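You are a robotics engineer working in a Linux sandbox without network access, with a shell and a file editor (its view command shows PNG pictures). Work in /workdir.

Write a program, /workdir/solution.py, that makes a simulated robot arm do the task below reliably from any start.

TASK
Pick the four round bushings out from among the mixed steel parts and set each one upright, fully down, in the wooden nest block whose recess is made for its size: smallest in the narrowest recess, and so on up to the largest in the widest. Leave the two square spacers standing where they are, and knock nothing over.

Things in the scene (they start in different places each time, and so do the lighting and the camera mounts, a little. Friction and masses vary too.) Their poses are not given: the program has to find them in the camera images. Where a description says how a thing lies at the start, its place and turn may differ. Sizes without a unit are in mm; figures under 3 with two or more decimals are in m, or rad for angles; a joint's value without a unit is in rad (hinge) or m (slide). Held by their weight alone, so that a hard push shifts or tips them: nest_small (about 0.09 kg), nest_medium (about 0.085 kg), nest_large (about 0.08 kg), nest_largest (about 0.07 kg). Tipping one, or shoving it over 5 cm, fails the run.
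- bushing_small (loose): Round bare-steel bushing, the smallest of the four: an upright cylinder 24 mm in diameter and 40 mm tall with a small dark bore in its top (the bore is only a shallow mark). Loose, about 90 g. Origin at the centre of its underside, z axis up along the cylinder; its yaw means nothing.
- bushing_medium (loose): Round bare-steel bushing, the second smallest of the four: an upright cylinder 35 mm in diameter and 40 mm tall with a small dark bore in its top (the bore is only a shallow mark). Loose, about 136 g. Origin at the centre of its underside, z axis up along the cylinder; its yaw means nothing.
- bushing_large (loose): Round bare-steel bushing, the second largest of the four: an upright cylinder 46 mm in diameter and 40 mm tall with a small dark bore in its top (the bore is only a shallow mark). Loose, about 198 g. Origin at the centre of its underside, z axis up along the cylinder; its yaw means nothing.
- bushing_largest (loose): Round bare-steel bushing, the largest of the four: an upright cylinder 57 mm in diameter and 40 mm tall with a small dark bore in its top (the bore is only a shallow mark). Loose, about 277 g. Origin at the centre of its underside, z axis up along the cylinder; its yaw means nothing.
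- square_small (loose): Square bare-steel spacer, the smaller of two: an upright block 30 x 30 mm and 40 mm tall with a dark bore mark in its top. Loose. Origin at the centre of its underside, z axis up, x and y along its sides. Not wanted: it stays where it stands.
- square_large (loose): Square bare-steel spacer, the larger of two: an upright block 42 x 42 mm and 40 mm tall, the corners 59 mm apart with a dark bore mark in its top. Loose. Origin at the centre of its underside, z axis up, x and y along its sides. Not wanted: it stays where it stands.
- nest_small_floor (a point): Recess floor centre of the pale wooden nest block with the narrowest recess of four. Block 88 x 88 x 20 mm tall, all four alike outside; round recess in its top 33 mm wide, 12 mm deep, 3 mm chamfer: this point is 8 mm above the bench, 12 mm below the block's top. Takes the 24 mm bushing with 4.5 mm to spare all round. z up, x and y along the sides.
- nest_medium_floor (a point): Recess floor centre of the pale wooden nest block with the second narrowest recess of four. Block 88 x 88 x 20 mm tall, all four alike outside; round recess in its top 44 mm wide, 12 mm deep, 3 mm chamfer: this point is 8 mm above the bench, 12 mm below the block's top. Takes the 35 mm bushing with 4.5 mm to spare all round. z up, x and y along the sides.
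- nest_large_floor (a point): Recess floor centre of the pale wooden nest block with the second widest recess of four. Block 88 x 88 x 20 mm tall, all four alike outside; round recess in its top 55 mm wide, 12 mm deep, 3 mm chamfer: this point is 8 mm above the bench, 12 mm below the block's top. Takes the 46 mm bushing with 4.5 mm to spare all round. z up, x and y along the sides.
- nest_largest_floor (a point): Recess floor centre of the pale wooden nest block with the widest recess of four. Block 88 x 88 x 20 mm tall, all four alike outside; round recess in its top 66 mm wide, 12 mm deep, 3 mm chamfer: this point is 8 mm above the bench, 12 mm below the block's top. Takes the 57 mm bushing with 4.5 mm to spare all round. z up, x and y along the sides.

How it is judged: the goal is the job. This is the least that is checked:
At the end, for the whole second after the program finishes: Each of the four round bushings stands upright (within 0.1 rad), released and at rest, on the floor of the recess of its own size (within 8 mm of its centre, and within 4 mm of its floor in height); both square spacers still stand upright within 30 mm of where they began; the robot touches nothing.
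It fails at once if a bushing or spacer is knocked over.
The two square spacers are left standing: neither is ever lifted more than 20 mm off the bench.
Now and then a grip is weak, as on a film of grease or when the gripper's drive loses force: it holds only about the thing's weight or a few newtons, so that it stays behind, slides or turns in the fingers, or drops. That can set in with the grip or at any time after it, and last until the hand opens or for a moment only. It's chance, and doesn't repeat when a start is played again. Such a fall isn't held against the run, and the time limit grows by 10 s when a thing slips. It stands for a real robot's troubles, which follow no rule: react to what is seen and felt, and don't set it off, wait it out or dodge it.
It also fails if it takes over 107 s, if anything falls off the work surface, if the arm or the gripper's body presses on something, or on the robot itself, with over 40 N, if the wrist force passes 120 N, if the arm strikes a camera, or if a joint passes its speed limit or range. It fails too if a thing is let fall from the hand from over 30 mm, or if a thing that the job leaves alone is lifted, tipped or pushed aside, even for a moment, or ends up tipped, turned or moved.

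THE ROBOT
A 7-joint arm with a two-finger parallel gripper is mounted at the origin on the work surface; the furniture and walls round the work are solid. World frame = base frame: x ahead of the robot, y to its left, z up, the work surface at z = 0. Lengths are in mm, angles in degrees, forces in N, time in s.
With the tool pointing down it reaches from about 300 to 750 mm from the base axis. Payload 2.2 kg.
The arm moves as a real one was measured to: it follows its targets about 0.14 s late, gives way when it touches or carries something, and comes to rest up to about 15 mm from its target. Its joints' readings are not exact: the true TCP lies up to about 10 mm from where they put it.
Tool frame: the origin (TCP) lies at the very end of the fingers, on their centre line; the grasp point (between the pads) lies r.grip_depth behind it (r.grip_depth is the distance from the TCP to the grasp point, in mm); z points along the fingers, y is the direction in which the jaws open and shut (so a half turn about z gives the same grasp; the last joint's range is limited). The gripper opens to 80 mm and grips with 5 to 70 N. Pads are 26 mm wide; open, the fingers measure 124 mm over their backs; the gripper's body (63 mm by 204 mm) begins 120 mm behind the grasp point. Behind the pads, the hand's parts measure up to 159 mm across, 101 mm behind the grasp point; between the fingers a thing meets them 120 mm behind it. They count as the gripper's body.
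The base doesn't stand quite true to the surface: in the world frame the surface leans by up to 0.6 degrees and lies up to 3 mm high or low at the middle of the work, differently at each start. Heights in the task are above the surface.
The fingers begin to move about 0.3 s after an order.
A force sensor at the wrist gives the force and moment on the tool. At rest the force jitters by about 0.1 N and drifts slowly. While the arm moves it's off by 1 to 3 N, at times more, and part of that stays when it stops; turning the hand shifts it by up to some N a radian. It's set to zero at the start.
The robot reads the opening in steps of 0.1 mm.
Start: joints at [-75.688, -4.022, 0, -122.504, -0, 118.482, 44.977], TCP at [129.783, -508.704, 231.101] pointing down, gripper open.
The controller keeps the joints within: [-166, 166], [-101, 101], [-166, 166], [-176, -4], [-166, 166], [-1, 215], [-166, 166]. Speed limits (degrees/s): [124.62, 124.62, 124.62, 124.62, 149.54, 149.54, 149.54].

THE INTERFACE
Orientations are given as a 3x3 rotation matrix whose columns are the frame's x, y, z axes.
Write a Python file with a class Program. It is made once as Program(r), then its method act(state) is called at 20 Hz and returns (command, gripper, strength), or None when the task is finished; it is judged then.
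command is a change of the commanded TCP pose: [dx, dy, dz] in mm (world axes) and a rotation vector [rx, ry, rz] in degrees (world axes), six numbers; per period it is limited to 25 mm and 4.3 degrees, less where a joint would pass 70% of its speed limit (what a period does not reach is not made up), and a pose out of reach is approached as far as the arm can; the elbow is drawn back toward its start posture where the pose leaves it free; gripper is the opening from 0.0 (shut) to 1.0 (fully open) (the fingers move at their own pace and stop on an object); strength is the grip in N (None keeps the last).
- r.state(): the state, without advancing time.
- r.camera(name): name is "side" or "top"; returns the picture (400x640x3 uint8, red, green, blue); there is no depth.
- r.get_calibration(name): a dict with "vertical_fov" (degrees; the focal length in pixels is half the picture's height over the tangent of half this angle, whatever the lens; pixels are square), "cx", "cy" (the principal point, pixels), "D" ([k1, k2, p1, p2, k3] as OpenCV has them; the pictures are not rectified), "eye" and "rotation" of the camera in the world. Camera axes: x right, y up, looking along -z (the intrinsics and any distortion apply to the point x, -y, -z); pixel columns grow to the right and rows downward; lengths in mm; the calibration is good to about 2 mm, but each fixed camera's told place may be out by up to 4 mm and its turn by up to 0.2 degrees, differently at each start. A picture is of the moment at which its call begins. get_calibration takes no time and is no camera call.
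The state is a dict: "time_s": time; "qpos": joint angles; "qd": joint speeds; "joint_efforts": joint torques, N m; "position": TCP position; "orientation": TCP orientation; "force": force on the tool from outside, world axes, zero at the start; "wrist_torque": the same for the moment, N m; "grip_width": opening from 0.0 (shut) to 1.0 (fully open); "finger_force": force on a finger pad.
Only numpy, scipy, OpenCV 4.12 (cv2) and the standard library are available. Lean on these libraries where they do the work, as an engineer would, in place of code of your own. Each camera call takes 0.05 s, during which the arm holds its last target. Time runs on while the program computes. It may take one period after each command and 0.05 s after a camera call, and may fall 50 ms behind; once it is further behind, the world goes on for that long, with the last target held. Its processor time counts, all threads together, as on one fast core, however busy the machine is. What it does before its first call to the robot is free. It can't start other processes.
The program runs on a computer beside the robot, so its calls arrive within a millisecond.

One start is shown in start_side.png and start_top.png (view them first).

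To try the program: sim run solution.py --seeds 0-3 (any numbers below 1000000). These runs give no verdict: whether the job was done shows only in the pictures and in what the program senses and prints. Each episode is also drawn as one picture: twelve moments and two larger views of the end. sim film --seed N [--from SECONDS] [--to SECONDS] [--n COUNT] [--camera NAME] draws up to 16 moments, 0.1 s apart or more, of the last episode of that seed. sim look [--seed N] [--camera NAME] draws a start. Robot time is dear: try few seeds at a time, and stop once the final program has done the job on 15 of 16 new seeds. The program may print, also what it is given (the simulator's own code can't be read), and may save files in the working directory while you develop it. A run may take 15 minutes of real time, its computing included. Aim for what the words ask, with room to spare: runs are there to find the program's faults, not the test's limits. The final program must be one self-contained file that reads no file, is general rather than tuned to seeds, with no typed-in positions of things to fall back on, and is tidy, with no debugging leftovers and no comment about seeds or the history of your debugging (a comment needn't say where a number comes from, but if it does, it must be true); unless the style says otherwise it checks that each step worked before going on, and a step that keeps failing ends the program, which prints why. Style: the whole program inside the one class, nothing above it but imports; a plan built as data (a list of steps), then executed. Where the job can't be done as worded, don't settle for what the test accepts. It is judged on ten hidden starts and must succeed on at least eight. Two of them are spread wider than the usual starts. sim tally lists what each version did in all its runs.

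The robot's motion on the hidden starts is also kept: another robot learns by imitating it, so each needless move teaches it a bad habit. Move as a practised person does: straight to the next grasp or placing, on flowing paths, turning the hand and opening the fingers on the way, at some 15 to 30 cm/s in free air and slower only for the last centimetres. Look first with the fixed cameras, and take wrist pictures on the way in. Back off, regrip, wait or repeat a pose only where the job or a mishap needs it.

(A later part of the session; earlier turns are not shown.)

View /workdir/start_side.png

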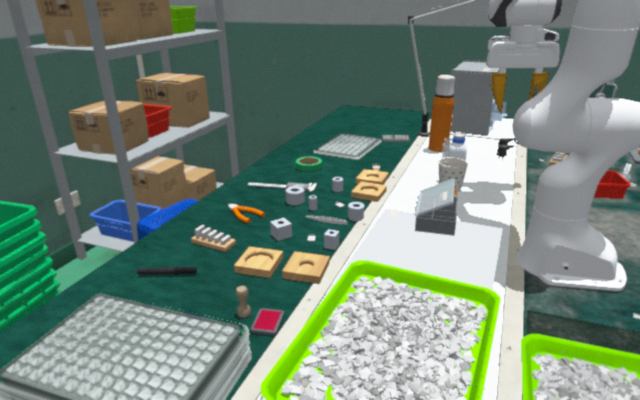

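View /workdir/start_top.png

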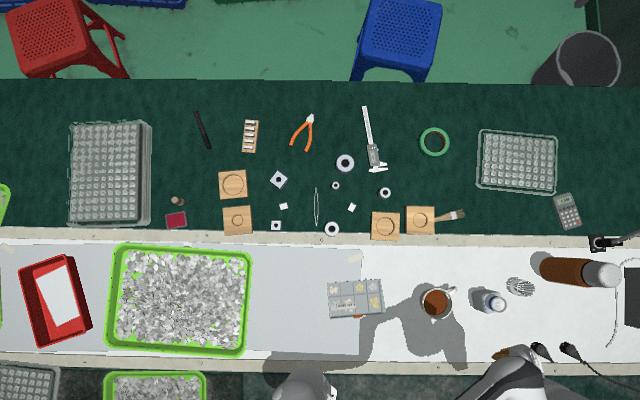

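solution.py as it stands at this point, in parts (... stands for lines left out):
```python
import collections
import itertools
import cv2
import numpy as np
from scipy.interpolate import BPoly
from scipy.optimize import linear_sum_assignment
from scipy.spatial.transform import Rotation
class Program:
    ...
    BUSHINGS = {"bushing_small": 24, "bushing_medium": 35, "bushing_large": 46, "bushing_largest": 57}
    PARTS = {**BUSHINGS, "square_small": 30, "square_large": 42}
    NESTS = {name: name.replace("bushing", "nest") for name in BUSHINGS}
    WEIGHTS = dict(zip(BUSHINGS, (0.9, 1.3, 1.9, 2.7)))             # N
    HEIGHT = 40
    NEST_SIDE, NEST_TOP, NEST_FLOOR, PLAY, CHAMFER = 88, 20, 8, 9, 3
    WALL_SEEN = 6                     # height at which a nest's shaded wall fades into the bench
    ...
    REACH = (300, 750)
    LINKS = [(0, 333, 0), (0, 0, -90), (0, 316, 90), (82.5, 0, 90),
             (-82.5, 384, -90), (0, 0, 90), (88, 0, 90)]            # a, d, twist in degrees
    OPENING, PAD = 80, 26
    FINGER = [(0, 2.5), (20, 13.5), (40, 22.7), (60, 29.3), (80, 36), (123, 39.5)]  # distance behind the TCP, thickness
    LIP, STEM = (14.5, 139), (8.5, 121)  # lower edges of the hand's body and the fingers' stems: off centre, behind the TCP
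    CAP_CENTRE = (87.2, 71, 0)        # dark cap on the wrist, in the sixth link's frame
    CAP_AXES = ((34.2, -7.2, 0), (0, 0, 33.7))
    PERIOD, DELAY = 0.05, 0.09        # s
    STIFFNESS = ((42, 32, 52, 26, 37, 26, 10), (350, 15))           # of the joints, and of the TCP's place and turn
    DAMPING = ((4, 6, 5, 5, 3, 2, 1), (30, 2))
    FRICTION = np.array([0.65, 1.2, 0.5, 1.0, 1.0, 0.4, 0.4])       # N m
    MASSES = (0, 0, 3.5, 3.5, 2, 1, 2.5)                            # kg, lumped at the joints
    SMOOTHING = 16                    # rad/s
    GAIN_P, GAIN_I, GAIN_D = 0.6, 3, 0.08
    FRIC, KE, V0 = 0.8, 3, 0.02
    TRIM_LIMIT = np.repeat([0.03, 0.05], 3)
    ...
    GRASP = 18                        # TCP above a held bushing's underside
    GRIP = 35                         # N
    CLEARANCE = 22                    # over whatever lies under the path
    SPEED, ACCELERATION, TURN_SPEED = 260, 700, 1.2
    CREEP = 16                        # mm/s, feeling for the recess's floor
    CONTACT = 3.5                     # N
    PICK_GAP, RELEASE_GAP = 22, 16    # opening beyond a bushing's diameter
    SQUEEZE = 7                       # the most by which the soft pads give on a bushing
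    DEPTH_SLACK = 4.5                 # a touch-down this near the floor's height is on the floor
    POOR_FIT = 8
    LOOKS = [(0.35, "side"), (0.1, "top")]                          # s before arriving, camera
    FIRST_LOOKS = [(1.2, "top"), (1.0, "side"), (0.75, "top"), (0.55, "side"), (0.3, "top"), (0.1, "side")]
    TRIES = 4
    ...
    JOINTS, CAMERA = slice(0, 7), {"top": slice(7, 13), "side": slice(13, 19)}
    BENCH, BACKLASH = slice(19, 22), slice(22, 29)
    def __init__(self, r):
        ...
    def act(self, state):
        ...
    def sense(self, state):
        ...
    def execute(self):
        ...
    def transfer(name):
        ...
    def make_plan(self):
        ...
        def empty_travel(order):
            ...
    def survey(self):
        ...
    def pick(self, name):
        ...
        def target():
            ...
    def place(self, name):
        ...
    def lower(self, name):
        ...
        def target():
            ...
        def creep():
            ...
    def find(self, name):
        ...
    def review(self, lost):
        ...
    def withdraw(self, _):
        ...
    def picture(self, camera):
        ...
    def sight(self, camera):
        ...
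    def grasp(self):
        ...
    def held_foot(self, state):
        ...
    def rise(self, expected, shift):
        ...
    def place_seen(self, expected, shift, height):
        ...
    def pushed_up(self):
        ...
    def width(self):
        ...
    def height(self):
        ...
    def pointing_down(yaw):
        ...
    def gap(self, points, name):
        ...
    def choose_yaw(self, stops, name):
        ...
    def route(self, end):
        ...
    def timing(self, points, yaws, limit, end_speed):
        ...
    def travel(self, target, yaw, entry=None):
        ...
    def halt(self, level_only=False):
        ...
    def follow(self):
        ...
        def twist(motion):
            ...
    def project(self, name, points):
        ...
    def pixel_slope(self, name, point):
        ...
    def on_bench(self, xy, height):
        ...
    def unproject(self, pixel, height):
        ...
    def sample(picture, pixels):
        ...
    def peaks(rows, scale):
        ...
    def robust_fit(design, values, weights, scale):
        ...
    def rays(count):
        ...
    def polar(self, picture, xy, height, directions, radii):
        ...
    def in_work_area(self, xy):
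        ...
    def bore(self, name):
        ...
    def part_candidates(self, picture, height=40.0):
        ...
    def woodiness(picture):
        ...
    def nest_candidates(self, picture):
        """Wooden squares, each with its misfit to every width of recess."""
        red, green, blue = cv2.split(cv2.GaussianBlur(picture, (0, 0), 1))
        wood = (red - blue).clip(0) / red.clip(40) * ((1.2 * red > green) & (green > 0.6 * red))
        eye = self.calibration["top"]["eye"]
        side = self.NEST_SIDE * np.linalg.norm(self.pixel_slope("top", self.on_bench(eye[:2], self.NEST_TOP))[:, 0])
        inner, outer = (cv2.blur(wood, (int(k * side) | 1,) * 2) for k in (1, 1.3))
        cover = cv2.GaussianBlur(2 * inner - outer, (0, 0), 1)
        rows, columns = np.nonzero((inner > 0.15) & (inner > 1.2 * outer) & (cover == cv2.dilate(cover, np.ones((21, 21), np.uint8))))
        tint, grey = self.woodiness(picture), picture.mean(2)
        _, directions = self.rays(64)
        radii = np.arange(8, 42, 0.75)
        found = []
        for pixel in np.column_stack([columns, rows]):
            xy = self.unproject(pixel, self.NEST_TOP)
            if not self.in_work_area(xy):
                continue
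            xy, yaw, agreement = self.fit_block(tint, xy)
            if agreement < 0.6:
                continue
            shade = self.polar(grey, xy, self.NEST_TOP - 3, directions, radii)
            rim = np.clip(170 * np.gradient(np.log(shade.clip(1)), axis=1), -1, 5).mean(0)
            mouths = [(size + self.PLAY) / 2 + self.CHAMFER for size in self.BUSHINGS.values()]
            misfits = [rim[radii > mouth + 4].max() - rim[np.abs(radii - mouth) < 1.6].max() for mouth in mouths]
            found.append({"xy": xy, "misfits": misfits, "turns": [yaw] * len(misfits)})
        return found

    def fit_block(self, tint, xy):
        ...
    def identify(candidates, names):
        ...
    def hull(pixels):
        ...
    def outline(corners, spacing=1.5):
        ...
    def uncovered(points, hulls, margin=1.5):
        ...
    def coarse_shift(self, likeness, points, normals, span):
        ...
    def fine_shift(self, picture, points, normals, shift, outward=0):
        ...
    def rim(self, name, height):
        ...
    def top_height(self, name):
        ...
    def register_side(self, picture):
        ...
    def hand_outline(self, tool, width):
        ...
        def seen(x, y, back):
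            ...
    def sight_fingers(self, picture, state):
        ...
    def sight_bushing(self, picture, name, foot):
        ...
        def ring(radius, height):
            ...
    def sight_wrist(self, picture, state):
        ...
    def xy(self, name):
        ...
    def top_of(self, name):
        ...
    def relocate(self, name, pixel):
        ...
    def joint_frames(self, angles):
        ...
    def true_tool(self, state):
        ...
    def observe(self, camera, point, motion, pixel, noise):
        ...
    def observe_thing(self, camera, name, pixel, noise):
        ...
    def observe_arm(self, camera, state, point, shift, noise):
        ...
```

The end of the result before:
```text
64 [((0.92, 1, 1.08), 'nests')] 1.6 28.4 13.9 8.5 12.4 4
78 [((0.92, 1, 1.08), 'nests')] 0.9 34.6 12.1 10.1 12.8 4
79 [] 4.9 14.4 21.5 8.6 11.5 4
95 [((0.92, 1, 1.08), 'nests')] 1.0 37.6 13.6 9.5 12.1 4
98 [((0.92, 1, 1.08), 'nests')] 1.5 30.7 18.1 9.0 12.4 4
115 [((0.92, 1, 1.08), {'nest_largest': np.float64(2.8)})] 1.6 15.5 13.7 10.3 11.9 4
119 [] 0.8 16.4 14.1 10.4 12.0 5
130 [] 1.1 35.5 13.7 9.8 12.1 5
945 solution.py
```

```bash
cd /workdir; sed -i 's/(1.2 \* red > green)/(1.35 * red > green)/' solution.py; OMP_NUM_THREADS=1 python3 t4.py 2>&1 | tail; sed -n 1,480p solution.py
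```

```bash
cd /workdir; sed -n '480,$p' solution.py
```

```text
18 [((1.07, 1, 0.9), {'nest_medium': np.float64(1.6)})] 1.4 48.4 7.8 9.6 11.5 4
64 [((0.92, 1, 1.08), 'nests')] 1.6 28.4 13.9 8.5 12.4 4
78 [((0.92, 1, 1.08), 'nests')] 0.9 34.6 12.1 10.1 12.8 4
79 [] 4.9 14.4 21.5 8.6 11.5 4
95 [((0.92, 1, 1.08), 'nests')] 1.0 37.6 13.6 9.5 12.1 4
98 [((0.92, 1, 1.08), 'nests')] 1.5 30.7 18.1 9.0 12.4 4
115 [((0.92, 1, 1.08), {'nest_largest': np.float64(2.8)})] 1.6 15.5 13.7 10.3 11.9 4
119 [] 0.8 16.4 14.1 10.4 12.0 5
130 [] 1.1 35.5 13.7 9.8 12.1 5
import collections
import itertools

import cv2
import numpy as np
from scipy.interpolate import BPoly
from scipy.optimize import linear_sum_assignment
from scipy.spatial.transform import Rotation


class Program:
    """Sets four round bushings into the nests of their size.

    The top camera finds the things. While the arm travels, both cameras sight the hand, and a
    Kalman filter over the joints' errors, the cameras' errors, the surface's lean and the things'
    places brings the arm and the things into one frame. Lengths are in mm, angles in radians.
    """

    # The things.
    BUSHINGS = {"bushing_small": 24, "bushing_medium": 35, "bushing_large": 46, "bushing_largest": 57}
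    PARTS = {**BUSHINGS, "square_small": 30, "square_large": 42}
    NESTS = {name: name.replace("bushing", "nest") for name in BUSHINGS}
    WEIGHTS = dict(zip(BUSHINGS, (0.9, 1.3, 1.9, 2.7)))             # N
    HEIGHT = 40
    NEST_SIDE, NEST_TOP, NEST_FLOOR, PLAY, CHAMFER = 88, 20, 8, 9, 3
    WALL_SEEN = 6                     # height at which a nest's shaded wall fades into the bench

    # The robot.
    REACH = (300, 750)
    LINKS = [(0, 333, 0), (0, 0, -90), (0, 316, 90), (82.5, 0, 90),
             (-82.5, 384, -90), (0, 0, 90), (88, 0, 90)]            # a, d, twist in degrees
    OPENING, PAD = 80, 26
    FINGER = [(0, 2.5), (20, 13.5), (40, 22.7), (60, 29.3), (80, 36), (123, 39.5)]  # distance behind the TCP, thickness
    LIP, STEM = (14.5, 139), (8.5, 121)  # lower edges of the hand's body and the fingers' stems: off centre, behind the TCP
    CAP_CENTRE = (87.2, 71, 0)        # dark cap on the wrist, in the sixth link's frame
    CAP_AXES = ((34.2, -7.2, 0), (0, 0, 33.7))
    PERIOD, DELAY = 0.05, 0.09        # s
    STIFFNESS = ((42, 32, 52, 26, 37, 26, 10), (350, 15))           # of the joints, and of the TCP's place and turn
    DAMPING = ((4, 6, 5, 5, 3, 2, 1), (30, 2))
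    FRICTION = np.array([0.65, 1.2, 0.5, 1.0, 1.0, 0.4, 0.4])       # N m
    MASSES = (0, 0, 3.5, 3.5, 2, 1, 2.5)                            # kg, lumped at the joints
    SMOOTHING = 16                    # rad/s
    GAIN_P, GAIN_I, GAIN_D = 0.6, 3, 0.08
    FRIC, KE, V0 = 0.8, 3, 0.02
    TRIM_LIMIT = np.repeat([0.03, 0.05], 3)

    # The motion.
    GRASP = 18                        # TCP above a held bushing's underside
    GRIP = 35                         # N
    CLEARANCE = 22                    # over whatever lies under the path
    SPEED, ACCELERATION, TURN_SPEED = 260, 700, 1.2
    CREEP = 16                        # mm/s, feeling for the recess's floor
    CONTACT = 3.5                     # N
    PICK_GAP, RELEASE_GAP = 22, 16    # opening beyond a bushing's diameter
    SQUEEZE = 7                       # the most by which the soft pads give on a bushing
    DEPTH_SLACK = 4.5                 # a touch-down this near the floor's height is on the floor
    POOR_FIT = 8
    LOOKS = [(0.35, "side"), (0.1, "top")]                          # s before arriving, camera
    FIRST_LOOKS = [(1.2, "top"), (1.0, "side"), (0.75, "top"), (0.55, "side"), (0.3, "top"), (0.1, "side")]
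    TRIES = 4

    # Where the filter keeps its unknowns; the things' places follow.
    JOINTS, CAMERA = slice(0, 7), {"top": slice(7, 13), "side": slice(13, 19)}
    BENCH, BACKLASH = slice(19, 22), slice(22, 29)

    def __init__(self, r):
        self.r = r
        self.calibration = {name: r.get_calibration(name) for name in self.CAMERA}
        for cal in self.calibration.values():
            cal["focal"] = 200 / np.tan(np.radians(cal["vertical_fov"]) / 2)
        things = [*self.PARTS, *self.NESTS.values()]
        self.slot = {name: slice(29 + 2 * i, 31 + 2 * i) for i, name in enumerate(things)}
        self.turn = dict.fromkeys(things, 0.0)
        self.base = dict.fromkeys(things, 0.0)        # height of each thing's underside
        spread = np.r_[[0.006] * 7, ([2.5] * 3 + [0.002] * 3) * 2, 2, 0.005, 0.005, [0.001] * 7,
                       np.zeros(2 * len(things))]
        self.x, self.cov = np.zeros(len(spread)), np.diag(spread ** 2)
        self.middle = np.array([np.mean(self.REACH), 0])

        self.state = {**r.state(), "flank": np.zeros(7)}
        self.commanded = self.state["position"].copy()
        self.commanded_turn = Rotation.from_matrix(self.state["orientation"])
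        self.yaw = np.arctan2(*self.state["orientation"][1::-1, 0])
        self.halt()
        self.trim = np.zeros(6)       # integral action on place and turn
        self.error = np.zeros(3)      # where the TCP should be by now, less where it is
        self.opening = self.OPENING
        self.held = None
        self.taken = None             # the state in which the held bushing last stood at its known place
        self.sag = 0.0                # how far it is seen to have slid down since
        self.forces = collections.deque([0.0], maxlen=40)
        self.seated, self.sought, self.leaning = set(), set(), set()
        self.failures = collections.Counter()
        self.first_view = None
        self.start_height = self.commanded[2]
        self.steps = self.execute()

    def act(self, state):
        self.sense(state)
        self.forces.append(state["force"][2])
        return next(self.steps, None)

    def sense(self, state):
        """Keep the state, with the flank of its backlash that each joint lies on, from -1 to 1."""
        turned = np.radians(state["qpos"] - self.state["qpos"])
        self.state = {**state, "flank": np.clip(self.state["flank"] + turned / 0.002, -1, 1)}

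    # ------------------------------------------------------------------ the plan

    def execute(self):
        """Run the plan. Each step returns None if it worked, or else what went wrong."""
        for _ in range(self.TRIES):
            problem = self.survey()
            if not problem:
                break
        else:
            print("Stopped:", problem)
            return
        plan = self.make_plan()
        while plan:
            action, name = plan.pop(0)
            if name in self.seated:
                continue
            self.forces = collections.deque([self.state["force"][2]], maxlen=40)
            problem = yield from getattr(self, action)(name)
            if problem:
                self.failures[name] += 1
                print(f"{action} {name}: {problem}")
                if name not in self.BUSHINGS or self.failures[name] > self.TRIES:
                    print(f"Stopped: cannot {action} {name}")
                    return
                plan = [("find", name), *self.transfer(name), *(step for step in plan if step[1] != name)]
        print("All four bushings are seated")

    @staticmethod
    def transfer(name):
        return [("pick", name), ("place", name)]

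    def make_plan(self):
        """The steps, with the bushings in the order that makes the least empty travel."""
        def empty_travel(order):
            starts = [self.goal[:2]] + [self.xy(self.NESTS[name]) for name in order]
            return sum(np.linalg.norm(self.xy(name) - start) for name, start in zip(order, starts))

        order = min(itertools.permutations(self.BUSHINGS), key=empty_travel)
        return [step for name in order for step in self.transfer(name)] + [("withdraw", "the hand")]

    # ------------------------------------------------------------------ the steps

    def survey(self):
        """Find all the things from above, and tie the side camera to them."""
        picture = self.picture("top")
        parts = self.identify(self.part_candidates(picture), list(self.PARTS))
        nests = self.identify(self.nest_candidates(picture), list(self.NESTS.values()))
        if not parts or not nests:
            return "the top camera does not show all the " + ("nests" if parts else "steel parts")
        for name, (xy, turn) in {**parts, **nests}.items():
            self.x[self.slot[name]], self.turn[name] = xy, turn
            self.relocate(name, self.project("top", self.top_of(name)))
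        self.first_view = self.picture("side")
        self.register_side(self.first_view)

    def pick(self, name):
        size = self.BUSHINGS[name]
        opening = min(size + self.PICK_GAP, self.OPENING)
        yaw = self.choose_yaw([(self.xy(name), opening), (self.xy(self.NESTS[name]), size + self.RELEASE_GAP)], name)

        def target():
            return self.on_bench(self.xy(name), self.base[name] + self.GRASP)

        for left in self.travel(target, yaw, entry=self.HEIGHT - self.GRASP):
            if self.height() > self.NEST_FLOOR + self.HEIGHT + 5:
                self.opening = opening
            if left < 0.6 and self.pushed_up() > 2 * self.CONTACT:
                self.halt()
                return "the fingers came down on something"
            if left < 0.1:
                self.opening = 0
            yield self.follow()
        self.opening = 0
        for _ in range(30):
            before = self.width()
            yield self.follow()
            if self.state["finger_force"] > self.GRIP / 2 or before - 0.3 < self.width() < opening - 5:
                break
        if not size - self.SQUEEZE < self.width() < size + 2:
            return f"the fingers closed to {self.width():.0f} mm"
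        self.held, self.taken = name, self.state

    def place(self, name):
        nest, size = self.NESTS[name], self.BUSHINGS[name]
        for _ in range(self.TRIES):
            yield from self.lower(name)
            if self.width() < size - self.SQUEEZE:
                self.held = None
                return "it slipped out of the fingers"
            floor = self.on_bench(self.xy(nest), self.NEST_FLOOR)
            above = self.held_foot(self.state)[2] - floor[2]
            seated = abs(above) < self.DEPTH_SLACK
            self.halt(level_only=True)
            if seated:
                break
            # It stopped at the wrong height: it has slid in the fingers, or it stands on the rim.
            shift = self.sight_bushing(self.picture("side"), name, floor)
            if shift is None or self.rise(floor, shift) < 5:
                seated = shift is not None and abs(self.rise(floor, shift)) < 2
                break
            self.base[name] = min(self.NEST_FLOOR + above, self.NEST_TOP)
            self.x[self.slot[name]] = self.place_seen(floor, shift, self.base[name])
            self.taken = self.state
        self.held, self.opening = None, size + self.RELEASE_GAP
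        for _ in range(20):
            yield self.follow()
            if self.width() > size + 3:
                break
        else:
            return "the fingers do not open"
        self.x[self.slot[name]], self.base[name] = self.xy(nest), self.NEST_FLOOR
        if not seated:
            return "it touched down at the wrong height"
        if name in self.leaning:
            return "it may still be leaning"
        self.seated.add(name)

    def lower(self, name):
        """Carry the held bushing to its nest and down until it touches, unless it is lost first."""
        nest, size = self.NESTS[name], self.BUSHINGS[name]
        yaw = self.choose_yaw([(self.xy(nest), size + self.RELEASE_GAP)], name)
        self.sag = 0.0

        def target():
            return self.on_bench(self.xy(nest), self.NEST_FLOOR + self.sag) - self.pointing_down(yaw).apply(self.grasp())

        def creep():
            while self.goal[2] > target()[2] - self.sag - 7:
                self.goal = self.goal - [0, 0, self.CREEP * self.PERIOD]
                yield 0

        for left in itertools.chain(self.travel(target, yaw, entry=self.NEST_TOP - self.NEST_FLOOR), creep()):
            if self.width() < size - self.SQUEEZE:
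                return
            if left < 0.7:
                # Above the floor it takes a firmer push to stop, so that the chamfer can guide it in.
                early = self.held_foot(self.state)[2] - self.on_bench(self.xy(nest), self.NEST_FLOOR)[2] > self.DEPTH_SLACK
                if self.pushed_up() > self.CONTACT * (2.5 if early else 1):
                    return
            yield self.follow()

    def find(self, name):
        """Find a bushing again after a mishap."""
        self.opening = min(self.BUSHINGS[name] + self.PICK_GAP, self.OPENING)
        for _ in range(20):
            yield self.follow()
            if self.width() > self.opening - 4:
                break
        if self.base[name] == 0 and name not in self.sought:
            # Most often it has stayed behind, and the side camera shows that without a move.
            self.sought.add(name)
            foot = self.on_bench(self.xy(name), 0)
            then, now = (self.sight_bushing(p, name, foot) for p in (self.first_view, self.picture("side")))
            if then is not None and now is not None and np.linalg.norm(now - then) < 0.8:
                self.x[self.slot[name]] = self.place_seen(foot, now - then, 0)
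                return None
        aside = np.r_[self.goal[:2] / np.linalg.norm(self.goal[:2]) * (self.REACH[0] + 20), self.start_height]
        for _ in self.travel(lambda: aside, self.yaw):
            yield self.follow()
        return self.review(name)

    def review(self, lost):
        """Look for a lost bushing from above, and take in whatever its fall has moved."""
        picture = self.picture("top")
        for name, (xy, turn) in (self.identify(self.nest_candidates(picture), list(self.NESTS.values())) or {}).items():
            nearest = min(self.NESTS.values(), key=lambda nest: np.linalg.norm(self.xy(nest) - xy))
            if 2 < np.linalg.norm(self.xy(nearest) - xy) < self.NEST_SIDE / 2:
                self.turn[nearest] = turn
                self.relocate(nearest, self.project("top", self.on_bench(xy, self.NEST_TOP)))
        candidates = self.part_candidates(picture)
        parts = {name: min(candidates, key=lambda c: c["misfits"][kind], default=None)
                 for kind, name in enumerate(self.PARTS)}
        parts = {name: part for kind, (name, part) in enumerate(parts.items())
                 if part and part["misfits"][kind] < self.POOR_FIT and np.argmin(part["misfits"]) == kind}
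        if lost not in parts:
            return "it is not to be seen standing upright"
        for name, part in parts.items():
            if name in self.seated:
                continue
            pixel = self.project("top", self.on_bench(part["xy"], self.HEIGHT))
            xy = self.unproject(pixel, self.NEST_FLOOR + self.HEIGHT)
            self.base[name] = 0
            for bushing, nest in self.NESTS.items():
                play = (self.BUSHINGS[bushing] + self.PLAY - self.PARTS[name]) / 2
                if np.linalg.norm(xy - self.xy(nest)) < play + 1:
                    self.base[name] = self.NEST_FLOOR
                elif self.gap(xy, nest) < 0:
                    self.base[name] = self.NEST_TOP
            self.relocate(name, pixel)
        self.leaning.discard(lost)
        if self.base[lost]:
            # One that leans into a recess has its top between the heights of floor and rim.
            foot = self.on_bench(self.xy(lost), self.base[lost])
            shift = self.sight_bushing(self.picture("side"), lost, foot)
            if shift is not None and 3 < abs(self.rise(foot, shift)) < 12 or shift is None and self.failures[lost] < 3:
                self.base[lost] = (self.NEST_FLOOR + self.NEST_TOP) / 2
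                self.leaning.add(lost)
                self.relocate(lost, self.project("top", self.on_bench(parts[lost]["xy"], self.HEIGHT)))
            elif self.base[lost] == self.NEST_FLOOR and self.gap(self.xy(lost), self.NESTS[lost]) < 0:
                self.seated.add(lost)

    def withdraw(self, _):
        """Lift the hand clear of everything."""
        up = self.goal + [0, 0, 80 if self.height() < 100 else 0]
        for _ in itertools.chain(self.travel(lambda: up, self.yaw), range(4)):
            yield self.follow()
        if self.height() < self.NEST_FLOOR + self.HEIGHT + 10:
            return "it has not come clear"

    # ------------------------------------------------------------------ sensing

    def picture(self, camera):
        picture = self.r.camera(camera).astype(np.float32)
        self.sense(self.r.state())
        return picture

    def sight(self, camera):
        """Take a picture of the moving hand and learn from it."""
        state = self.state
        picture = self.picture(camera)
        if camera == "top":
            self.sight_wrist(picture, state)
            return
        self.sight_fingers(picture, state)
        if self.held:
            foot = self.held_foot(state)
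            shift = self.sight_bushing(picture, self.held, foot)
            if shift is not None and shift[1] > 1.5 and abs(shift[0]) < 1.2:
                self.sag = min(4 - self.rise(foot, shift), self.HEIGHT - self.GRASP)

    def grasp(self):
        """The held bushing's foot in the tool frame; the jaws centre it along y."""
        tool = self.true_tool(self.taken)[0]
        return (self.on_bench(self.xy(self.held), self.base[self.held]) - tool[:3, 3]) @ tool[:3, :3] * [1, 0, 1]

    def held_foot(self, state):
        return self.true_tool(state)[0][:3] @ [*self.grasp(), 1]

    def rise(self, expected, shift):
        """The height above an expected foot that a shift in the side picture amounts to."""
        return shift[1] / self.pixel_slope("side", expected)[1, 2]

    def place_seen(self, expected, shift, height):
        """Where a bushing stands, at a known height, that the side camera sees shifted from an expected foot."""
        slope = self.pixel_slope("side", expected)
        lift = self.on_bench(expected[:2], height)[2] - expected[2]
        return expected[:2] + np.linalg.solve(slope[:, :2], shift - slope[:, 2] * lift)

    def pushed_up(self):
        """The upward force on the hand, over what it lately was."""
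        return self.forces[-1] - np.median(self.forces)

    def width(self):
        return self.state["grip_width"] * self.OPENING

    def height(self):
        """The TCP's height above the surface."""
        place = self.true_tool(self.state)[0][:3, 3]
        return place[2] - self.on_bench(place[:2], 0)[2]

    @staticmethod
    def pointing_down(yaw):
        return Rotation.from_euler("xz", [np.pi, yaw])

    def gap(self, points, name):
        """Horizontal distance of points (..., 2) from a thing."""
        offset = points - self.xy(name)
        if name in self.BUSHINGS:
            return np.linalg.norm(offset, axis=-1) - self.BUSHINGS[name] / 2
        c, s = np.cos(self.turn[name]), np.sin(self.turn[name])
        beyond = np.abs(offset @ [[c, -s], [s, c]]) - self.PARTS.get(name, self.NEST_SIDE) / 2
        return np.linalg.norm(np.maximum(beyond, 0), axis=-1) + np.minimum(beyond.max(-1), 0)

    def choose_yaw(self, stops, name):
        """The hand's yaw that keeps the fingers clear at each (place, opening) with little turning."""
        yaws = self.yaw + np.radians(np.arange(-180, 181, 5))
        along = np.column_stack([np.cos(yaws), np.sin(yaws)])[:, None]
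        across = along[..., ::-1] * [1, -1]
        cost = np.abs(yaws - self.yaw)
        if name in self.leaning and not self.held:
            cost += 8 * np.cos(yaws - self.yaw) ** 2      # jaws from a new side set it straight
        for weight, (xy, opening) in zip((1, 0.3), stops):
            last_joint = np.pi / 4 + np.arctan2(xy[1], xy[0]) - yaws
            cost += 1000 * weight * (np.abs(last_joint) > np.radians(152))
            view = xy - self.calibration["side"]["eye"][:2]
            cost += 1.5 * weight * (across[:, 0] @ view / np.linalg.norm(view)) ** 2
            for other in self.slot:
                rise = self.top_height(other) - self.GRASP
                if other == name or self.gap(xy, other) < 0:
                    continue
                back = opening / 2 + np.interp(rise + 4, *zip(*self.FINGER))
                corners = np.array([(x, y) for x in (-self.PAD / 2, 0, self.PAD / 2)
                                    for y in (-back, -opening / 2, opening / 2, back)])
                room = self.gap(xy + along * corners[:, :1] + across * corners[:, 1:], other).min(1)
                cost += weight * (np.maximum(14 - room, 0) / 4) ** 2
        return yaws[cost.argmin()]

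    def route(self, end):
        """Points along a way up, across and down to the end, with the corners rounded."""
        start = self.goal
        across = np.r_[end[:2] - start[:2], 0]
        distance = np.linalg.norm(across)
        if distance < 2:
            return np.linspace(start, end, 60)
        line = np.linspace(start[:2], end[:2], 60)
        under = [self.top_height(name) for name in self.slot
                 if name != self.held and self.gap(line, name).min() < 60]
        cruise = self.on_bench(line, max(under, default=0) + self.CLEARANCE)[:, 2].max()
        cruise += self.GRASP if self.held else 5
        first, last = np.r_[start[:2], max(cruise, start[2])], np.r_[end[:2], max(cruise, end[2])]
        reach = (last - first) / distance * min(70, distance / 2)
        rise = first - [0, 0, min(35, first[2] - start[2])]
        drop = last - [0, 0, min(18 if self.held else 25, last[2] - end[2])]
        if start[2] > cruise + 40:
            # From high up, stay high over the things round the base and swoop down at the end.
            curves = [(start, start + across / 2, last + [0, 0, 0.7 * (start[2] - cruise)], drop)]
        elif end[2] > cruise + 40:
            curves = [(rise, first + [0, 0, 0.7 * (end[2] - cruise)], end - across / 2, end)]
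        else:
            curves = [(rise, first, first + reach), (last - reach, last, drop)]
        u = np.linspace(0, 1, 200)
        points = np.vstack([start, *(BPoly(np.array(curve)[:, None], [0, 1])(u) for curve in curves), end])
        run = np.r_[0, np.cumsum(np.linalg.norm(np.diff(points, axis=0), axis=1))]
        even = np.linspace(0, run[-1], int(run[-1] / 2) + 5)
        return np.column_stack([np.interp(even, run, axis) for axis in points.T])

    def timing(self, points, yaws, limit, end_speed):
        """Time at each point of a route, within the limits of speed, turning and acceleration."""
        step = max(np.linalg.norm(np.diff(points, axis=0), axis=1).mean(), 1e-3)
        bend = np.linalg.norm(np.gradient(np.gradient(points, axis=0), axis=0), axis=1) / step ** 2
        speed = np.minimum.reduce([limit, np.sqrt(self.ACCELERATION / (bend + 1e-9)),
                                   self.TURN_SPEED * step / (np.abs(np.gradient(yaws)) + 1e-9)])
        speed[0], speed[-1] = 0, end_speed
        for i in range(1, len(speed)):
            speed[i] = min(speed[i], np.sqrt(speed[i - 1] ** 2 + 2 * self.ACCELERATION * step))
        for i in range(len(speed) - 2, -1, -1):
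            speed[i] = min(speed[i], np.sqrt(speed[i + 1] ** 2 + 1.2 * self.ACCELERATION * step))
        return np.r_[0, np.cumsum(2 * step / (speed[1:] + speed[:-1]))]

    def travel(self, target, yaw, entry=None):
        """Move the goal to target(), which may shift as the filter learns; yields the time left.

        The last `entry` mm down are tight, so the goal eases off above them should the hand be
        off its line or the fingers not yet open."""
        planned = target()
        points = self.route(planned)
        flat = np.r_[0, np.cumsum(np.linalg.norm(np.diff(points[:, :2], axis=0), axis=1))]
        share = np.minimum(flat / flat[-1], 1) if flat[-1] > 0.01 else np.linspace(0, 1, len(points))
        yaws = self.yaw + (yaw - self.yaw) * share ** 2 * (3 - 2 * share)
        limit = np.full(len(points), float(self.SPEED))
        if entry:
            speeds = [self.CREEP, 25, 50, 75, self.SPEED] if self.held else [60, 60, 90, 100, self.SPEED]
            slow = np.interp(points[:, 2] - planned[2], [0, 3, entry, entry + 10, entry + 50], speeds)
            limit = np.where(share > 0.9, slow, limit)
        times = self.timing(points, yaws, limit, self.CREEP if self.held else 0)
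        arrival = times[np.searchsorted(share, 0.97)]
        looks = self.FIRST_LOOKS if points[0, 2] > planned[2] + 150 else self.LOOKS
        looks = [(max(arrival - lead, 0.3), camera) for lead, camera in looks if entry]
        tolerance = 3 if self.held else 4
        clock, waited, before = 0.0, 0.0, self.r.state()["time_s"] - self.PERIOD
        while clock < times[-1]:
            if looks and clock >= looks[0][0]:
                self.sight(looks.pop(0)[1])
            passed, before = min(self.state["time_s"] - before, 0.15), self.state["time_s"]
            pace = 1.0
            if entry and clock > arrival and entry < self.goal[2] - target()[2] < entry + 14 and waited < 1.5:
                pace = np.clip(2 - 1.2 * np.linalg.norm(self.error[:2]) / tolerance, 0, 1)
                pace *= self.width() > self.opening - 12
                waited += passed * (1 - pace)
            clock += passed * pace
            *place, self.yaw, done = (np.interp(clock, times, column) for column in (*points.T, yaws, share))
            self.goal = place + (target() - planned) * done
            yield times[-1] - clock
```

```text
            yield times[-1] - clock

    def halt(self, level_only=False):
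        """Make the place where the hand is now, or only its height, the goal."""
        place = self.true_tool(self.state)[0][:3, 3]
        self.goal = np.r_[self.goal[:2], place[2]] if level_only else place
        self.aim = self.smooth = np.r_[self.goal, self.yaw]
        self.rate = np.zeros(4)
        self.history = [np.r_[self.state["time_s"] - self.PERIOD, self.smooth, self.rate]]

    def follow(self):
        """One period's order: the smoothed goal, plus what the arm needs to keep to it."""
        now = self.state["time_s"]
        passed = np.clip(now - self.history[-1][0], 0.01, 0.15)
        rate, aim = self.rate, np.r_[self.goal, self.yaw]
        for between in np.linspace(self.aim, aim, 11)[1:]:
            self.rate = self.rate + self.SMOOTHING * (self.SMOOTHING * (between - self.smooth) - 2 * self.rate) * passed / 10
            self.smooth = self.smooth + self.rate * passed / 10
        self.aim, acceleration = aim, (self.rate - rate) / passed
        self.history = self.history[-6:] + [np.r_[now, self.smooth, self.rate]]
        times, *columns = np.transpose(self.history)
        due = np.array([np.interp(now - self.DELAY, times, column) for column in columns])

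        # From here on in metres, with twists of three lengths and three angles.
        def twist(motion):
            return np.r_[motion[:3] / 1000, 0, 0, motion[3]]

        tool, frames = self.true_tool(self.state)
        axes, origins = frames[:, :3, 2], frames[:, :3, 3]
        jacobian = np.vstack([np.cross(axes, tool[:3, 3] - origins).T / 1000, axes.T])
        inverse = np.linalg.solve(jacobian @ jacobian.T + 1e-4 * np.eye(6), jacobian).T
        speeds = np.radians(self.state["qd"])
        self.error = due[:3] - tool[:3, 3]
        error = np.r_[np.clip(self.error, -12, 12) / 1000,
                      (self.pointing_down(due[3]) * Rotation.from_matrix(tool[:3, :3]).inv()).as_rotvec()]
        self.trim = np.clip(self.trim + self.GAIN_I * passed * error, -self.TRIM_LIMIT, self.TRIM_LIMIT)

        inertia = 0.1 * np.eye(7)
        for i, mass in enumerate(self.MASSES):
            lever = np.cross(axes, origins[i] - origins) / 1000 * (np.arange(7) < i)[:, None]
            inertia += mass * lever @ lever.T
        stiffness, damping = (np.diag(joint) + jacobian.T * np.repeat(task, 3) @ jacobian
                              for joint, task in (self.STIFFNESS, self.DAMPING))
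        wanted = inverse @ twist(self.rate) + speeds - inverse @ jacobian @ speeds
        torque = (damping @ inverse @ twist(self.rate) + inertia @ inverse @ twist(acceleration)
                  + self.FRIC * np.tanh((wanted + self.KE * inverse @ error) / self.V0) * self.FRICTION
                  + jacobian[2] * (self.WEIGHTS.get(self.held, 0) + 1.5))
        lead = (jacobian @ np.linalg.solve(stiffness, torque) + self.trim + self.GAIN_P * error
                + self.GAIN_D * (twist(due[4:]) - jacobian @ speeds))

        move = self.smooth[:3] - (tool[:3, 3] - self.state["position"]) + 1000 * lead[:3] - self.commanded
        turn = (Rotation.from_rotvec(lead[3:]) * self.pointing_down(self.smooth[3])
                * self.commanded_turn.inv()).as_rotvec(degrees=True)
        move *= min(1, 24 / (np.linalg.norm(move) + 1e-9))
        turn *= min(1, 4.2 / (np.linalg.norm(turn) + 1e-9))
        self.commanded += move
        self.commanded_turn = Rotation.from_rotvec(turn, degrees=True) * self.commanded_turn
        return np.r_[move, turn], self.opening / self.OPENING, self.GRIP

    # ------------------------------------------------------------------ camera geometry

    def project(self, name, points):
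        """Pixels (..., 2) of world points (..., 3), by the camera's present best pose."""
        cal, error = self.calibration[name], self.x[self.CAMERA[name]]
        axes = Rotation.from_rotvec(error[3:]).as_matrix() @ cal["rotation"]
        local = (np.asarray(points, float) - cal["eye"] - error[:3]) @ axes
        flat = local[..., :2] / local[..., 2:] * [-1, 1]
        r2 = (flat ** 2).sum(-1, keepdims=True)
        k1, k2, _, _, k3 = cal["D"]
        return cal["focal"] * flat * (1 + r2 * (k1 + r2 * (k2 + r2 * k3))) + [cal["cx"], cal["cy"]]

    def pixel_slope(self, name, point):
        """2x3 change of a point's pixel per mm of its motion."""
        pixels = self.project(name, point + np.vstack([np.zeros(3), np.eye(3)]))
        return (pixels[1:] - pixels[0]).T

    def on_bench(self, xy, height):
        """World points (..., 3) at a height above the work surface."""
        xy = np.asarray(xy, float)
        level, *lean = self.x[self.BENCH]
        z = level + (xy - self.middle) @ lean + height
        return np.concatenate([xy, np.asarray(z)[..., None]], -1)

    def unproject(self, pixel, height):
        """Where a pixel of the top picture lies, given its height above the surface."""
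        xy = self.calibration["top"]["eye"][:2].copy()
        for _ in range(4):
            point = self.on_bench(xy, height)
            xy += np.linalg.solve(self.pixel_slope("top", point)[:, :2], pixel - self.project("top", point))
        return xy

    @staticmethod
    def sample(picture, pixels):
        """Interpolated values of a picture at an (n, m, 2) grid of pixels."""
        return cv2.remap(picture, pixels.astype(np.float32), None, cv2.INTER_CUBIC,
                         borderMode=cv2.BORDER_REPLICATE)

    @staticmethod
    def peaks(rows, scale):
        """Interpolated place, on the given scale, and height of each row's maximum."""
        index = np.clip(rows.argmax(1), 1, rows.shape[1] - 2)
        a, b, c = (rows[np.arange(len(rows)), index + k] for k in (-1, 0, 1))
        shift = np.clip(0.5 * (a - c) / np.minimum(a - 2 * b + c, -1e-6), -1, 1)
        return np.interp(index + shift, np.arange(len(scale)), scale), b

    @staticmethod
    def robust_fit(design, values, weights, scale):
        """Linear fit that ignores outliers; also returns the share of the values that agree."""
        trust = np.ones(len(values))
        for width in (4, 2, 1, 1):
            root = np.sqrt(weights * trust)
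            solution = np.linalg.lstsq(design * root[:, None], values * root, rcond=None)[0]
            misfit = values - design @ solution
            trust = 1 / (1 + (misfit / (width * scale)) ** 2) ** 2
        return solution, np.mean((np.abs(misfit) < 1.5 * scale) & (weights > 0))

    @staticmethod
    def rays(count):
        angles = np.arange(count) * 2 * np.pi / count
        return angles, np.column_stack([np.cos(angles), np.sin(angles)])

    def polar(self, picture, xy, height, directions, radii):
        """The top picture along horizontal rays from a point."""
        grid = xy + directions[:, None] * radii[:, None]
        return self.sample(picture, self.project("top", self.on_bench(grid, height)))

    def in_work_area(self, xy):
        return xy[0] > 0 and self.REACH[0] < np.hypot(*xy) < self.REACH[1] + 170

    # ------------------------------------------------------------------ finding the things

    def bore(self, name):
        """Radius of the dark mark in a part's top."""
        return self.PARTS[name] * (0.225 if name in self.BUSHINGS else 0.19)

    def part_candidates(self, picture, height=40.0):
        """Dark bores in bright steel faces, each with its misfit to every kind of part."""
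        grey = picture.mean(2)
        filled = cv2.morphologyEx(grey, cv2.MORPH_CLOSE, cv2.getStructuringElement(cv2.MORPH_ELLIPSE, (11, 11)))
        dark = (grey < 0.62 * filled) & (filled > 55)
        _, _, stats, centres = cv2.connectedComponentsWithStats(dark.astype(np.uint8), connectivity=4)
        angles, directions = self.rays(48)
        radii = np.arange(0, 38, 0.75)
        yaws = np.radians(np.arange(0, 90, 3))
        square = 1 / np.cos((angles - yaws[:, None] + np.pi / 4) % (np.pi / 2) - np.pi / 4)
        circle = np.column_stack([directions, np.ones(len(angles))])
        found = []
        for (_, _, width, length, area), pixel in zip(stats[1:], centres[1:]):
            if not (3 <= area <= 90 and abs(width - length) <= 2 and area > 0.55 * width * length):
                continue
            xy = self.unproject(pixel, height)
            if not self.in_work_area(xy):
                continue
            guess = np.sqrt(area / np.pi) / np.linalg.norm(self.pixel_slope("top", self.on_bench(xy, height))[:, 0])
            for _ in range(2):
                rise = np.gradient(self.polar(grey, xy, height, directions, radii), axis=1)
                edge, strength = self.peaks(rise * (radii < guess + 4), radii)
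                (dx, dy, bore), roundness = self.robust_fit(circle, edge, 1.0 * (strength > 2), 1.0)
                xy = xy + [dx, dy]
            colours = self.polar(picture, xy, height, directions, radii)
            ring = colours[:, min(np.searchsorted(radii, 1.4 * bore + 1), len(radii) - 1)]
            steel = np.median(ring, 0)
            if roundness < 0.8 or np.ptp(steel) > 0.25 * steel.max() or colours[0, 0].mean() > 0.65 * steel.mean():
                continue
            change = np.linalg.norm(np.gradient(colours, axis=1), axis=2)
            beyond = radii > 1.4 * bore + 1
            left = np.linalg.norm(colours - ring[:, None], axis=2) * beyond > 0.2 * np.linalg.norm(ring, axis=1)[:, None]
            first = np.where(left.any(1), radii[left.argmax(1)], radii[-1])
            outline, _ = self.peaks(change * beyond * (radii < first[:, None] + 4), radii)
            paleness = colours[0, 0].mean() / steel.mean()
            shades = ring.mean(1)
            ripple = np.median(np.abs(shades - np.roll(shades, 4)) / shades.clip(1))
            gaps = 1 - shades.min() / shades.max()
            oddness = ((np.maximum([paleness - 0.35, ripple - 0.05, gaps - 0.55], 0) / [0.1, 0.03, 0.08]) ** 2).sum()
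            misfits, turns = [], []
            for name, size in self.PARTS.items():
                shapes = size / 2 * (np.ones((1, len(angles))) if name in self.BUSHINGS else square)
                misfit = np.minimum((shapes - outline) ** 2, 12).mean(1) / 2
                misfits.append(misfit.min() + 2 * (bore - self.bore(name)) ** 2 + oddness)
                turns.append(yaws[misfit.argmin()])
            found.append({"xy": xy, "misfits": misfits, "turns": turns})
        return found

    @staticmethod
    def woodiness(picture):
        return picture[..., 0] - picture[..., 2]

    def nest_candidates(self, picture):
        """Wooden squares, each with its misfit to every width of recess."""
        red, green, blue = cv2.split(cv2.GaussianBlur(picture, (0, 0), 1))
        wood = (red - blue).clip(0) / red.clip(40) * ((1.35 * red > green) & (green > 0.6 * red))
        eye = self.calibration["top"]["eye"]
        side = self.NEST_SIDE * np.linalg.norm(self.pixel_slope("top", self.on_bench(eye[:2], self.NEST_TOP))[:, 0])
        inner, outer = (cv2.blur(wood, (int(k * side) | 1,) * 2) for k in (1, 1.3))
        cover = cv2.GaussianBlur(2 * inner - outer, (0, 0), 1)
        rows, columns = np.nonzero((inner > 0.15) & (inner > 1.2 * outer) & (cover == cv2.dilate(cover, np.ones((21, 21), np.uint8))))
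        tint, grey = self.woodiness(picture), picture.mean(2)
        _, directions = self.rays(64)
        radii = np.arange(8, 42, 0.75)
        found = []
        for pixel in np.column_stack([columns, rows]):
            xy = self.unproject(pixel, self.NEST_TOP)
            if not self.in_work_area(xy):
                continue
            xy, yaw, agreement = self.fit_block(tint, xy)
            if agreement < 0.6:
                continue
            shade = self.polar(grey, xy, self.NEST_TOP - 3, directions, radii)
            rim = np.clip(170 * np.gradient(np.log(shade.clip(1)), axis=1), -1, 5).mean(0)
            mouths = [(size + self.PLAY) / 2 + self.CHAMFER for size in self.BUSHINGS.values()]
            misfits = [rim[radii > mouth + 4].max() - rim[np.abs(radii - mouth) < 1.6].max() for mouth in mouths]
            found.append({"xy": xy, "misfits": misfits, "turns": [yaw] * len(misfits)})
        return found

    def fit_block(self, tint, xy):
        """Centre and turn of a nest block from its four edges in the top picture."""
        half = self.NEST_SIDE / 2
        angles, directions = self.rays(120)
        turns = np.arange(30) * np.pi / 60
        radii = np.arange(36, 68, 2.0)
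        limit = half / np.cos((angles - turns[:, None] + np.pi / 4) % (np.pi / 2) - np.pi / 4)
        view = self.polar(tint, xy, self.NEST_TOP, directions, radii)
        yaw = turns[(np.clip((limit[..., None] - radii) / 2, -1, 1) * (view - view.mean())).sum((1, 2)).argmax()]
        along = np.tile(np.linspace(-36, 36, 13), 4)
        for span in (12, 7, 5):
            facing = yaw + np.repeat(np.arange(4), 13) * np.pi / 2
            normals = np.column_stack([np.cos(facing), np.sin(facing)])
            points = xy + half * normals + along[:, None] * normals[:, ::-1] * [-1, 1]
            # A wall that faces the camera shows its foot, so there the outline lies lower.
            wall = ((self.calibration["top"]["eye"][:2] - points) * normals).sum(1) > 0
            offsets = np.arange(-span, span + 0.1, 0.5)
            grid = self.on_bench(points[:, None] + normals[:, None] * offsets[:, None],
                                 np.where(wall, self.WALL_SEEN, self.NEST_TOP)[:, None])
            edge, strength = self.peaks(-np.gradient(self.sample(tint, self.project("top", grid)), axis=1), offsets)
            design = np.column_stack([normals, -along, np.ones(len(along))])
            (dx, dy, turn, _), agreement = self.robust_fit(design, edge, 1.0 * (strength > 1.5), 1.2)
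            xy, yaw = xy + [dx, dy], yaw + turn
        return xy, yaw, agreement

    @staticmethod
    def identify(candidates, names):
        """The best pairing of names with candidates, or None if there are too few."""
        if len(candidates) < len(names):
            return None
        rows, kinds = linear_sum_assignment([c["misfits"] for c in candidates])
        return {names[k]: (candidates[i]["xy"], candidates[i]["turns"][k]) for i, k in zip(rows, kinds)}

    # ------------------------------------------------------------------ outlines in pictures

    @staticmethod
    def hull(pixels):
        return cv2.convexHull(pixels.reshape(-1, 2).astype(np.float32))[:, 0]

    @staticmethod
    def outline(corners, spacing=1.5):
        """Evenly spaced points round a convex polygon, and the outward normals there."""
        sides = np.roll(corners, -1, 0) - corners
        lengths = np.linalg.norm(sides, axis=1)
        ends = np.cumsum(lengths)
        along = np.arange(spacing / 2, ends[-1], spacing)
        index = np.searchsorted(ends, along)
        tangents = sides[index] / lengths[index, None]
        points = corners[index] + tangents * (along - (ends - lengths)[index])[:, None]
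        normals = tangents[:, ::-1] * [1, -1]
        return points, normals * np.sign(((points - corners.mean(0)) * normals).sum(1))[:, None]

    @staticmethod
    def uncovered(points, hulls, margin=1.5):
        """Which pixels lie clear of all the polygons."""
        return np.array([all(cv2.pointPolygonTest(h, (float(u), float(v)), True) < -margin for h in hulls)
                         for u, v in points], bool)

    def coarse_shift(self, likeness, points, normals, span):
        """Whole-pixel shift that puts high likeness inside an outline and low outside it."""
        steps = np.arange(-span, span + 1)
        shifts = np.stack(np.meshgrid(steps, steps), -1).reshape(-1, 1, 2)
        inside, outside = (self.sample(likeness, points + shifts + k * normals) for k in (-1.1, 1.1))
        return shifts[(inside - outside).sum(1).argmax(), 0].astype(float)

    def fine_shift(self, picture, points, normals, shift, outward=0):
        """Sub-pixel shift that lays an outline on the picture's edges, and its 2x2 covariance.

        outward is 1 if it is brighter outside, -1 if darker, 0 if either. None if too little is seen."""
        if len(points) < 10:
            return None
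        design = np.column_stack([normals, np.ones(len(points))])
        for span in (2.0, 1.5):
            offsets = np.arange(-span, span + 0.01, 0.25)
            colours = self.sample(picture, (points + shift)[:, None] + normals[:, None] * offsets[:, None])
            change = colours[:, 4:] - colours[:, :-4]
            change = outward * change.sum(2) / 3 ** 0.5 if outward else np.linalg.norm(change, axis=2)
            edge, strength = self.peaks(change, offsets[2:-2])
            weights = 1.0 * ((strength > 10) & (np.abs(edge) < span - 0.55))
            if weights.sum() < 8:
                return None
            (du, dv, _), agreement = self.robust_fit(np.vstack([design, [0, 0, 3]]), np.r_[edge, 0],
                                                     np.r_[weights, 1], 0.3)
            shift = shift + [du, dv]
        if agreement < 0.5:
            return None
        support = (normals.T * weights) @ normals + 1e-3 * np.eye(2)
        return shift, 0.5 ** 2 * np.linalg.inv(support) + 0.15 ** 2 * np.eye(2)

    def rim(self, name, height):
        """World points round a thing at a height above the surface."""
        if name in self.BUSHINGS:
            flat = self.rays(24)[1] * self.BUSHINGS[name] / 2
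        else:
            angles = self.turn[name] + np.pi / 4 + np.arange(4) * np.pi / 2
            flat = np.column_stack([np.cos(angles), np.sin(angles)]) * self.PARTS.get(name, self.NEST_SIDE) / 2 ** 0.5
        return self.on_bench(self.xy(name) + flat, height)

    def top_height(self, name):
        return self.base[name] + (self.HEIGHT if name in self.PARTS else self.NEST_TOP)

    def register_side(self, picture):
        """Tie the side camera and the surface to the things found from above."""
        eye = self.calibration["side"]["eye"][:2]
        names = sorted(self.slot, key=lambda name: np.linalg.norm(self.xy(name) - eye))
        outlines, nearer = {}, []
        for name in names:
            top, foot = (self.project("side", self.rim(name, h)) for h in (self.top_height(name), 0))
            points, normals = self.outline(self.hull(top), 1.0)
            keep = self.uncovered(points, nearer)
            outlines[name] = points[keep], normals[keep], self.project("side", self.top_of(name))
            nearer.append(self.hull(np.vstack([top, foot])))
        points, normals = (np.vstack([o[k] for o in outlines.values()])[::2] for k in (0, 1))
        common = self.coarse_shift(picture[..., 0].copy(), points, normals, 7)
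        for name, (points, normals, centre) in outlines.items():
            fit = self.fine_shift(picture, points, normals, common)
            if fit:
                self.observe_thing("side", name, centre + fit[0], fit[1] + 0.15 ** 2 * np.eye(2))

    def hand_outline(self, tool, width):
        """Points and outward normals on the fingers' outlines and on the level edges above them."""
        def seen(x, y, back):
            return self.project("side", np.stack(np.broadcast_arrays(x, y, -np.asarray(back), 1), -1) @ tool[:3].T)

        backs, thicknesses = np.transpose(self.FINGER)
        fingers = [self.hull(seen(np.array([-0.5, 0.5])[:, None, None] * self.PAD,
                                  side * (width / 2 + np.outer([0, 1], thicknesses)), backs)) for side in (-1, 1)]
        body = self.hull(seen(*np.meshgrid([-22, 22], [-102, 102], [self.LIP[1], 200])))
        edges = []
        for own, other in (fingers, fingers[::-1]):
            points, normals = self.outline(own)
            keep = self.uncovered(points, [other, body]) & (normals[:, 1] > -0.5)
            edges.append((points[keep], normals[keep]))
        view = self.calibration["side"]["eye"] - tool[:3, 3]
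        facing = tool[:3, 0] @ view / np.linalg.norm(view)
        if abs(facing) > 0.4:
            lip = seen(np.sign(facing) * self.LIP[0], np.linspace(-85, 85, 50), self.LIP[1])
            stems = seen(np.sign(facing) * self.STEM[0], np.outer([-1, 1], width / 2 + np.linspace(7, 16, 7)).ravel(),
                         self.STEM[1])
            across = (lip[-1] - lip[0]) / np.linalg.norm(lip[-1] - lip[0])
            points = np.vstack([lip[self.uncovered(lip, [self.hull(np.vstack([f, f - [0, 8]])) for f in fingers], 0)], stems])
            edges.append((points, np.tile(across[::-1] * [-1, 1] * np.sign(across[0]), (len(points), 1))))
        return (np.vstack(column) for column in zip(*edges))

    def sight_fingers(self, picture, state):
        """Correct the arm's model by where the side camera sees the fingers."""
        tool = self.true_tool(state)[0]
        points, normals = self.hand_outline(tool, state["grip_width"] * self.OPENING)
        red, green, blue = cv2.split(picture)
        ochre = np.clip(np.minimum((red - 2 * blue) / 30, (green - 0.45 * red) / 12), 0, 1)
        shift = self.coarse_shift(ochre, points, normals, 7)
        level = normals[:, 1] > 0.9
        if level.sum() > 12:
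            # The fingers' slim wedges tell the height poorly, the level edges tell it well.
            drops = np.arange(-3, 3.1, 0.5)
            grid = points[level] + shift + drops[:, None, None] * [0, 1]
            change = np.linalg.norm(self.sample(picture, grid + [0, 0.5]) - self.sample(picture, grid - [0, 0.5]), axis=2)
            shift[1] += drops[np.minimum(change, 40).sum(1).argmax()]
        fit = self.fine_shift(picture, points, normals, shift)
        return bool(fit) and self.observe_arm("side", state, tool[:3] @ [0, 0, -self.LIP[1] / 2, 1], *fit)

    def sight_bushing(self, picture, name, foot):
        """How many pixels from an expected foot the side camera sees a bushing; None if it does not.

        Only its top and sides count, as a recess may hide its lower end."""
        def ring(radius, height):
            return self.project("side", foot + np.column_stack([self.rays(24)[1] * radius, np.full(24, height)]))

        radius = self.BUSHINGS[name] / 2
        points, normals = self.outline(self.hull(np.vstack([ring(radius, 12), ring(radius, self.HEIGHT)])), 1.0)
        upper = normals[:, 1] < 0.4
        bore, outward = self.outline(self.hull(ring(self.bore(name), self.HEIGHT)), 0.6)
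        points, normals = np.vstack([points[upper], bore]), np.vstack([normals[upper], -outward])
        red, _, blue = cv2.split(picture)
        steel = np.clip(blue - 1.5 * np.abs(red - blue), 0, 130)
        shift = self.coarse_shift(steel, points, normals, 7)
        if np.median(self.sample(steel, (points + shift - 1.2 * normals)[None])) < 45:
            return None
        fit = self.fine_shift(picture, points, normals, shift)
        return fit and fit[0]

    def sight_wrist(self, picture, state):
        """Correct the arm's model by where the top camera sees the dark cap on the wrist."""
        link = self.true_tool(state)[1][5, :3]
        centre = link @ [*self.CAP_CENTRE, 1]
        ring = centre + self.rays(48)[1] @ self.CAP_AXES @ link[:, :3].T
        points, normals = self.outline(self.hull(self.project("top", ring)))
        if not ((points > 4) & (points < np.subtract(picture.shape[1::-1], 4))).all():
            return False
        shift = self.coarse_shift(np.clip((140 - picture[..., 1]) / 60, 0, 1), points, normals, 8)
        fit = self.fine_shift(picture, points, normals, shift, outward=1)
        return bool(fit) and self.observe_arm("top", state, centre, *fit)

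    # ------------------------------------------------------------------ calibration filter

    def xy(self, name):
        return self.x[self.slot[name]].copy()

    def top_of(self, name):
        return self.on_bench(self.xy(name), self.top_height(name))

    def relocate(self, name, pixel):
        """Let its pixel in the top picture alone decide a thing's place."""
        slot = self.slot[name]
        self.x[slot] = self.unproject(pixel, self.top_height(name))
        self.cov[slot] = self.cov[:, slot] = 0
        self.cov[slot, slot] = 50 ** 2 * np.eye(2)
        self.observe_thing("top", name, pixel, 0.2 ** 2 * np.eye(2))

    def joint_frames(self, angles):
        frame, frames = np.eye(4), []
        for (a, d, twist), angle in zip(self.LINKS, angles):
            ct, st, c, s = np.cos(np.radians(twist)), np.sin(np.radians(twist)), np.cos(angle), np.sin(angle)
            frame = frame @ [[c, -s, 0, a], [s * ct, c * ct, -st, -d * st], [s * st, c * st, ct, d * ct], [0, 0, 0, 1]]
            frames.append(frame)
        return np.array(frames)

    def true_tool(self, state):
        """The tool's pose (4x4) and the joints' frames, with the joints' errors taken out."""
        told = np.eye(4)
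        told[:3, :3], told[:3, 3] = state["orientation"], state["position"]
        angles = np.radians(state["qpos"])
        frames = self.joint_frames(angles + self.x[self.JOINTS] - self.x[self.BACKLASH] * state["flank"])
        return frames[-1] @ np.linalg.inv(self.joint_frames(angles)[-1]) @ told, frames

    def observe(self, camera, point, motion, pixel, noise):
        """Kalman update from a point's pixel; motion is the point's 3xN slope to the unknowns."""
        motion[:, self.CAMERA[camera]] = np.hstack(
            [-np.eye(3), -np.cross(np.eye(3), point - self.calibration[camera]["eye"]).T])
        slope = self.pixel_slope(camera, point) @ motion
        surprise = pixel - self.project(camera, point)
        weight = np.linalg.inv(slope @ self.cov @ slope.T + noise)
        if surprise @ weight @ surprise > 20:
            return False
        gain = self.cov @ slope.T @ weight
        self.x += gain @ surprise
        self.cov -= gain @ slope @ self.cov
        self.cov = (self.cov + self.cov.T) / 2
        return True

    def observe_thing(self, camera, name, pixel, noise):
        motion = np.zeros((3, len(self.x)))
        motion[:2, self.slot[name]] = np.eye(2)
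        motion[2, self.BENCH] = [1, *(self.xy(name) - self.middle)]
        return self.observe(camera, self.top_of(name), motion, pixel, noise)

    def observe_arm(self, camera, state, point, shift, noise):
        frames = self.true_tool(state)[1]
        motion = np.zeros((3, len(self.x)))
        motion[:, self.JOINTS] = np.cross(frames[:, :3, 2], point - frames[:, :3, 3]).T
        motion[:, self.BACKLASH] = -motion[:, self.JOINTS] * state["flank"]
        return self.observe(camera, point, motion, self.project(camera, point) + shift, noise + 0.15 ** 2 * np.eye(2))
```

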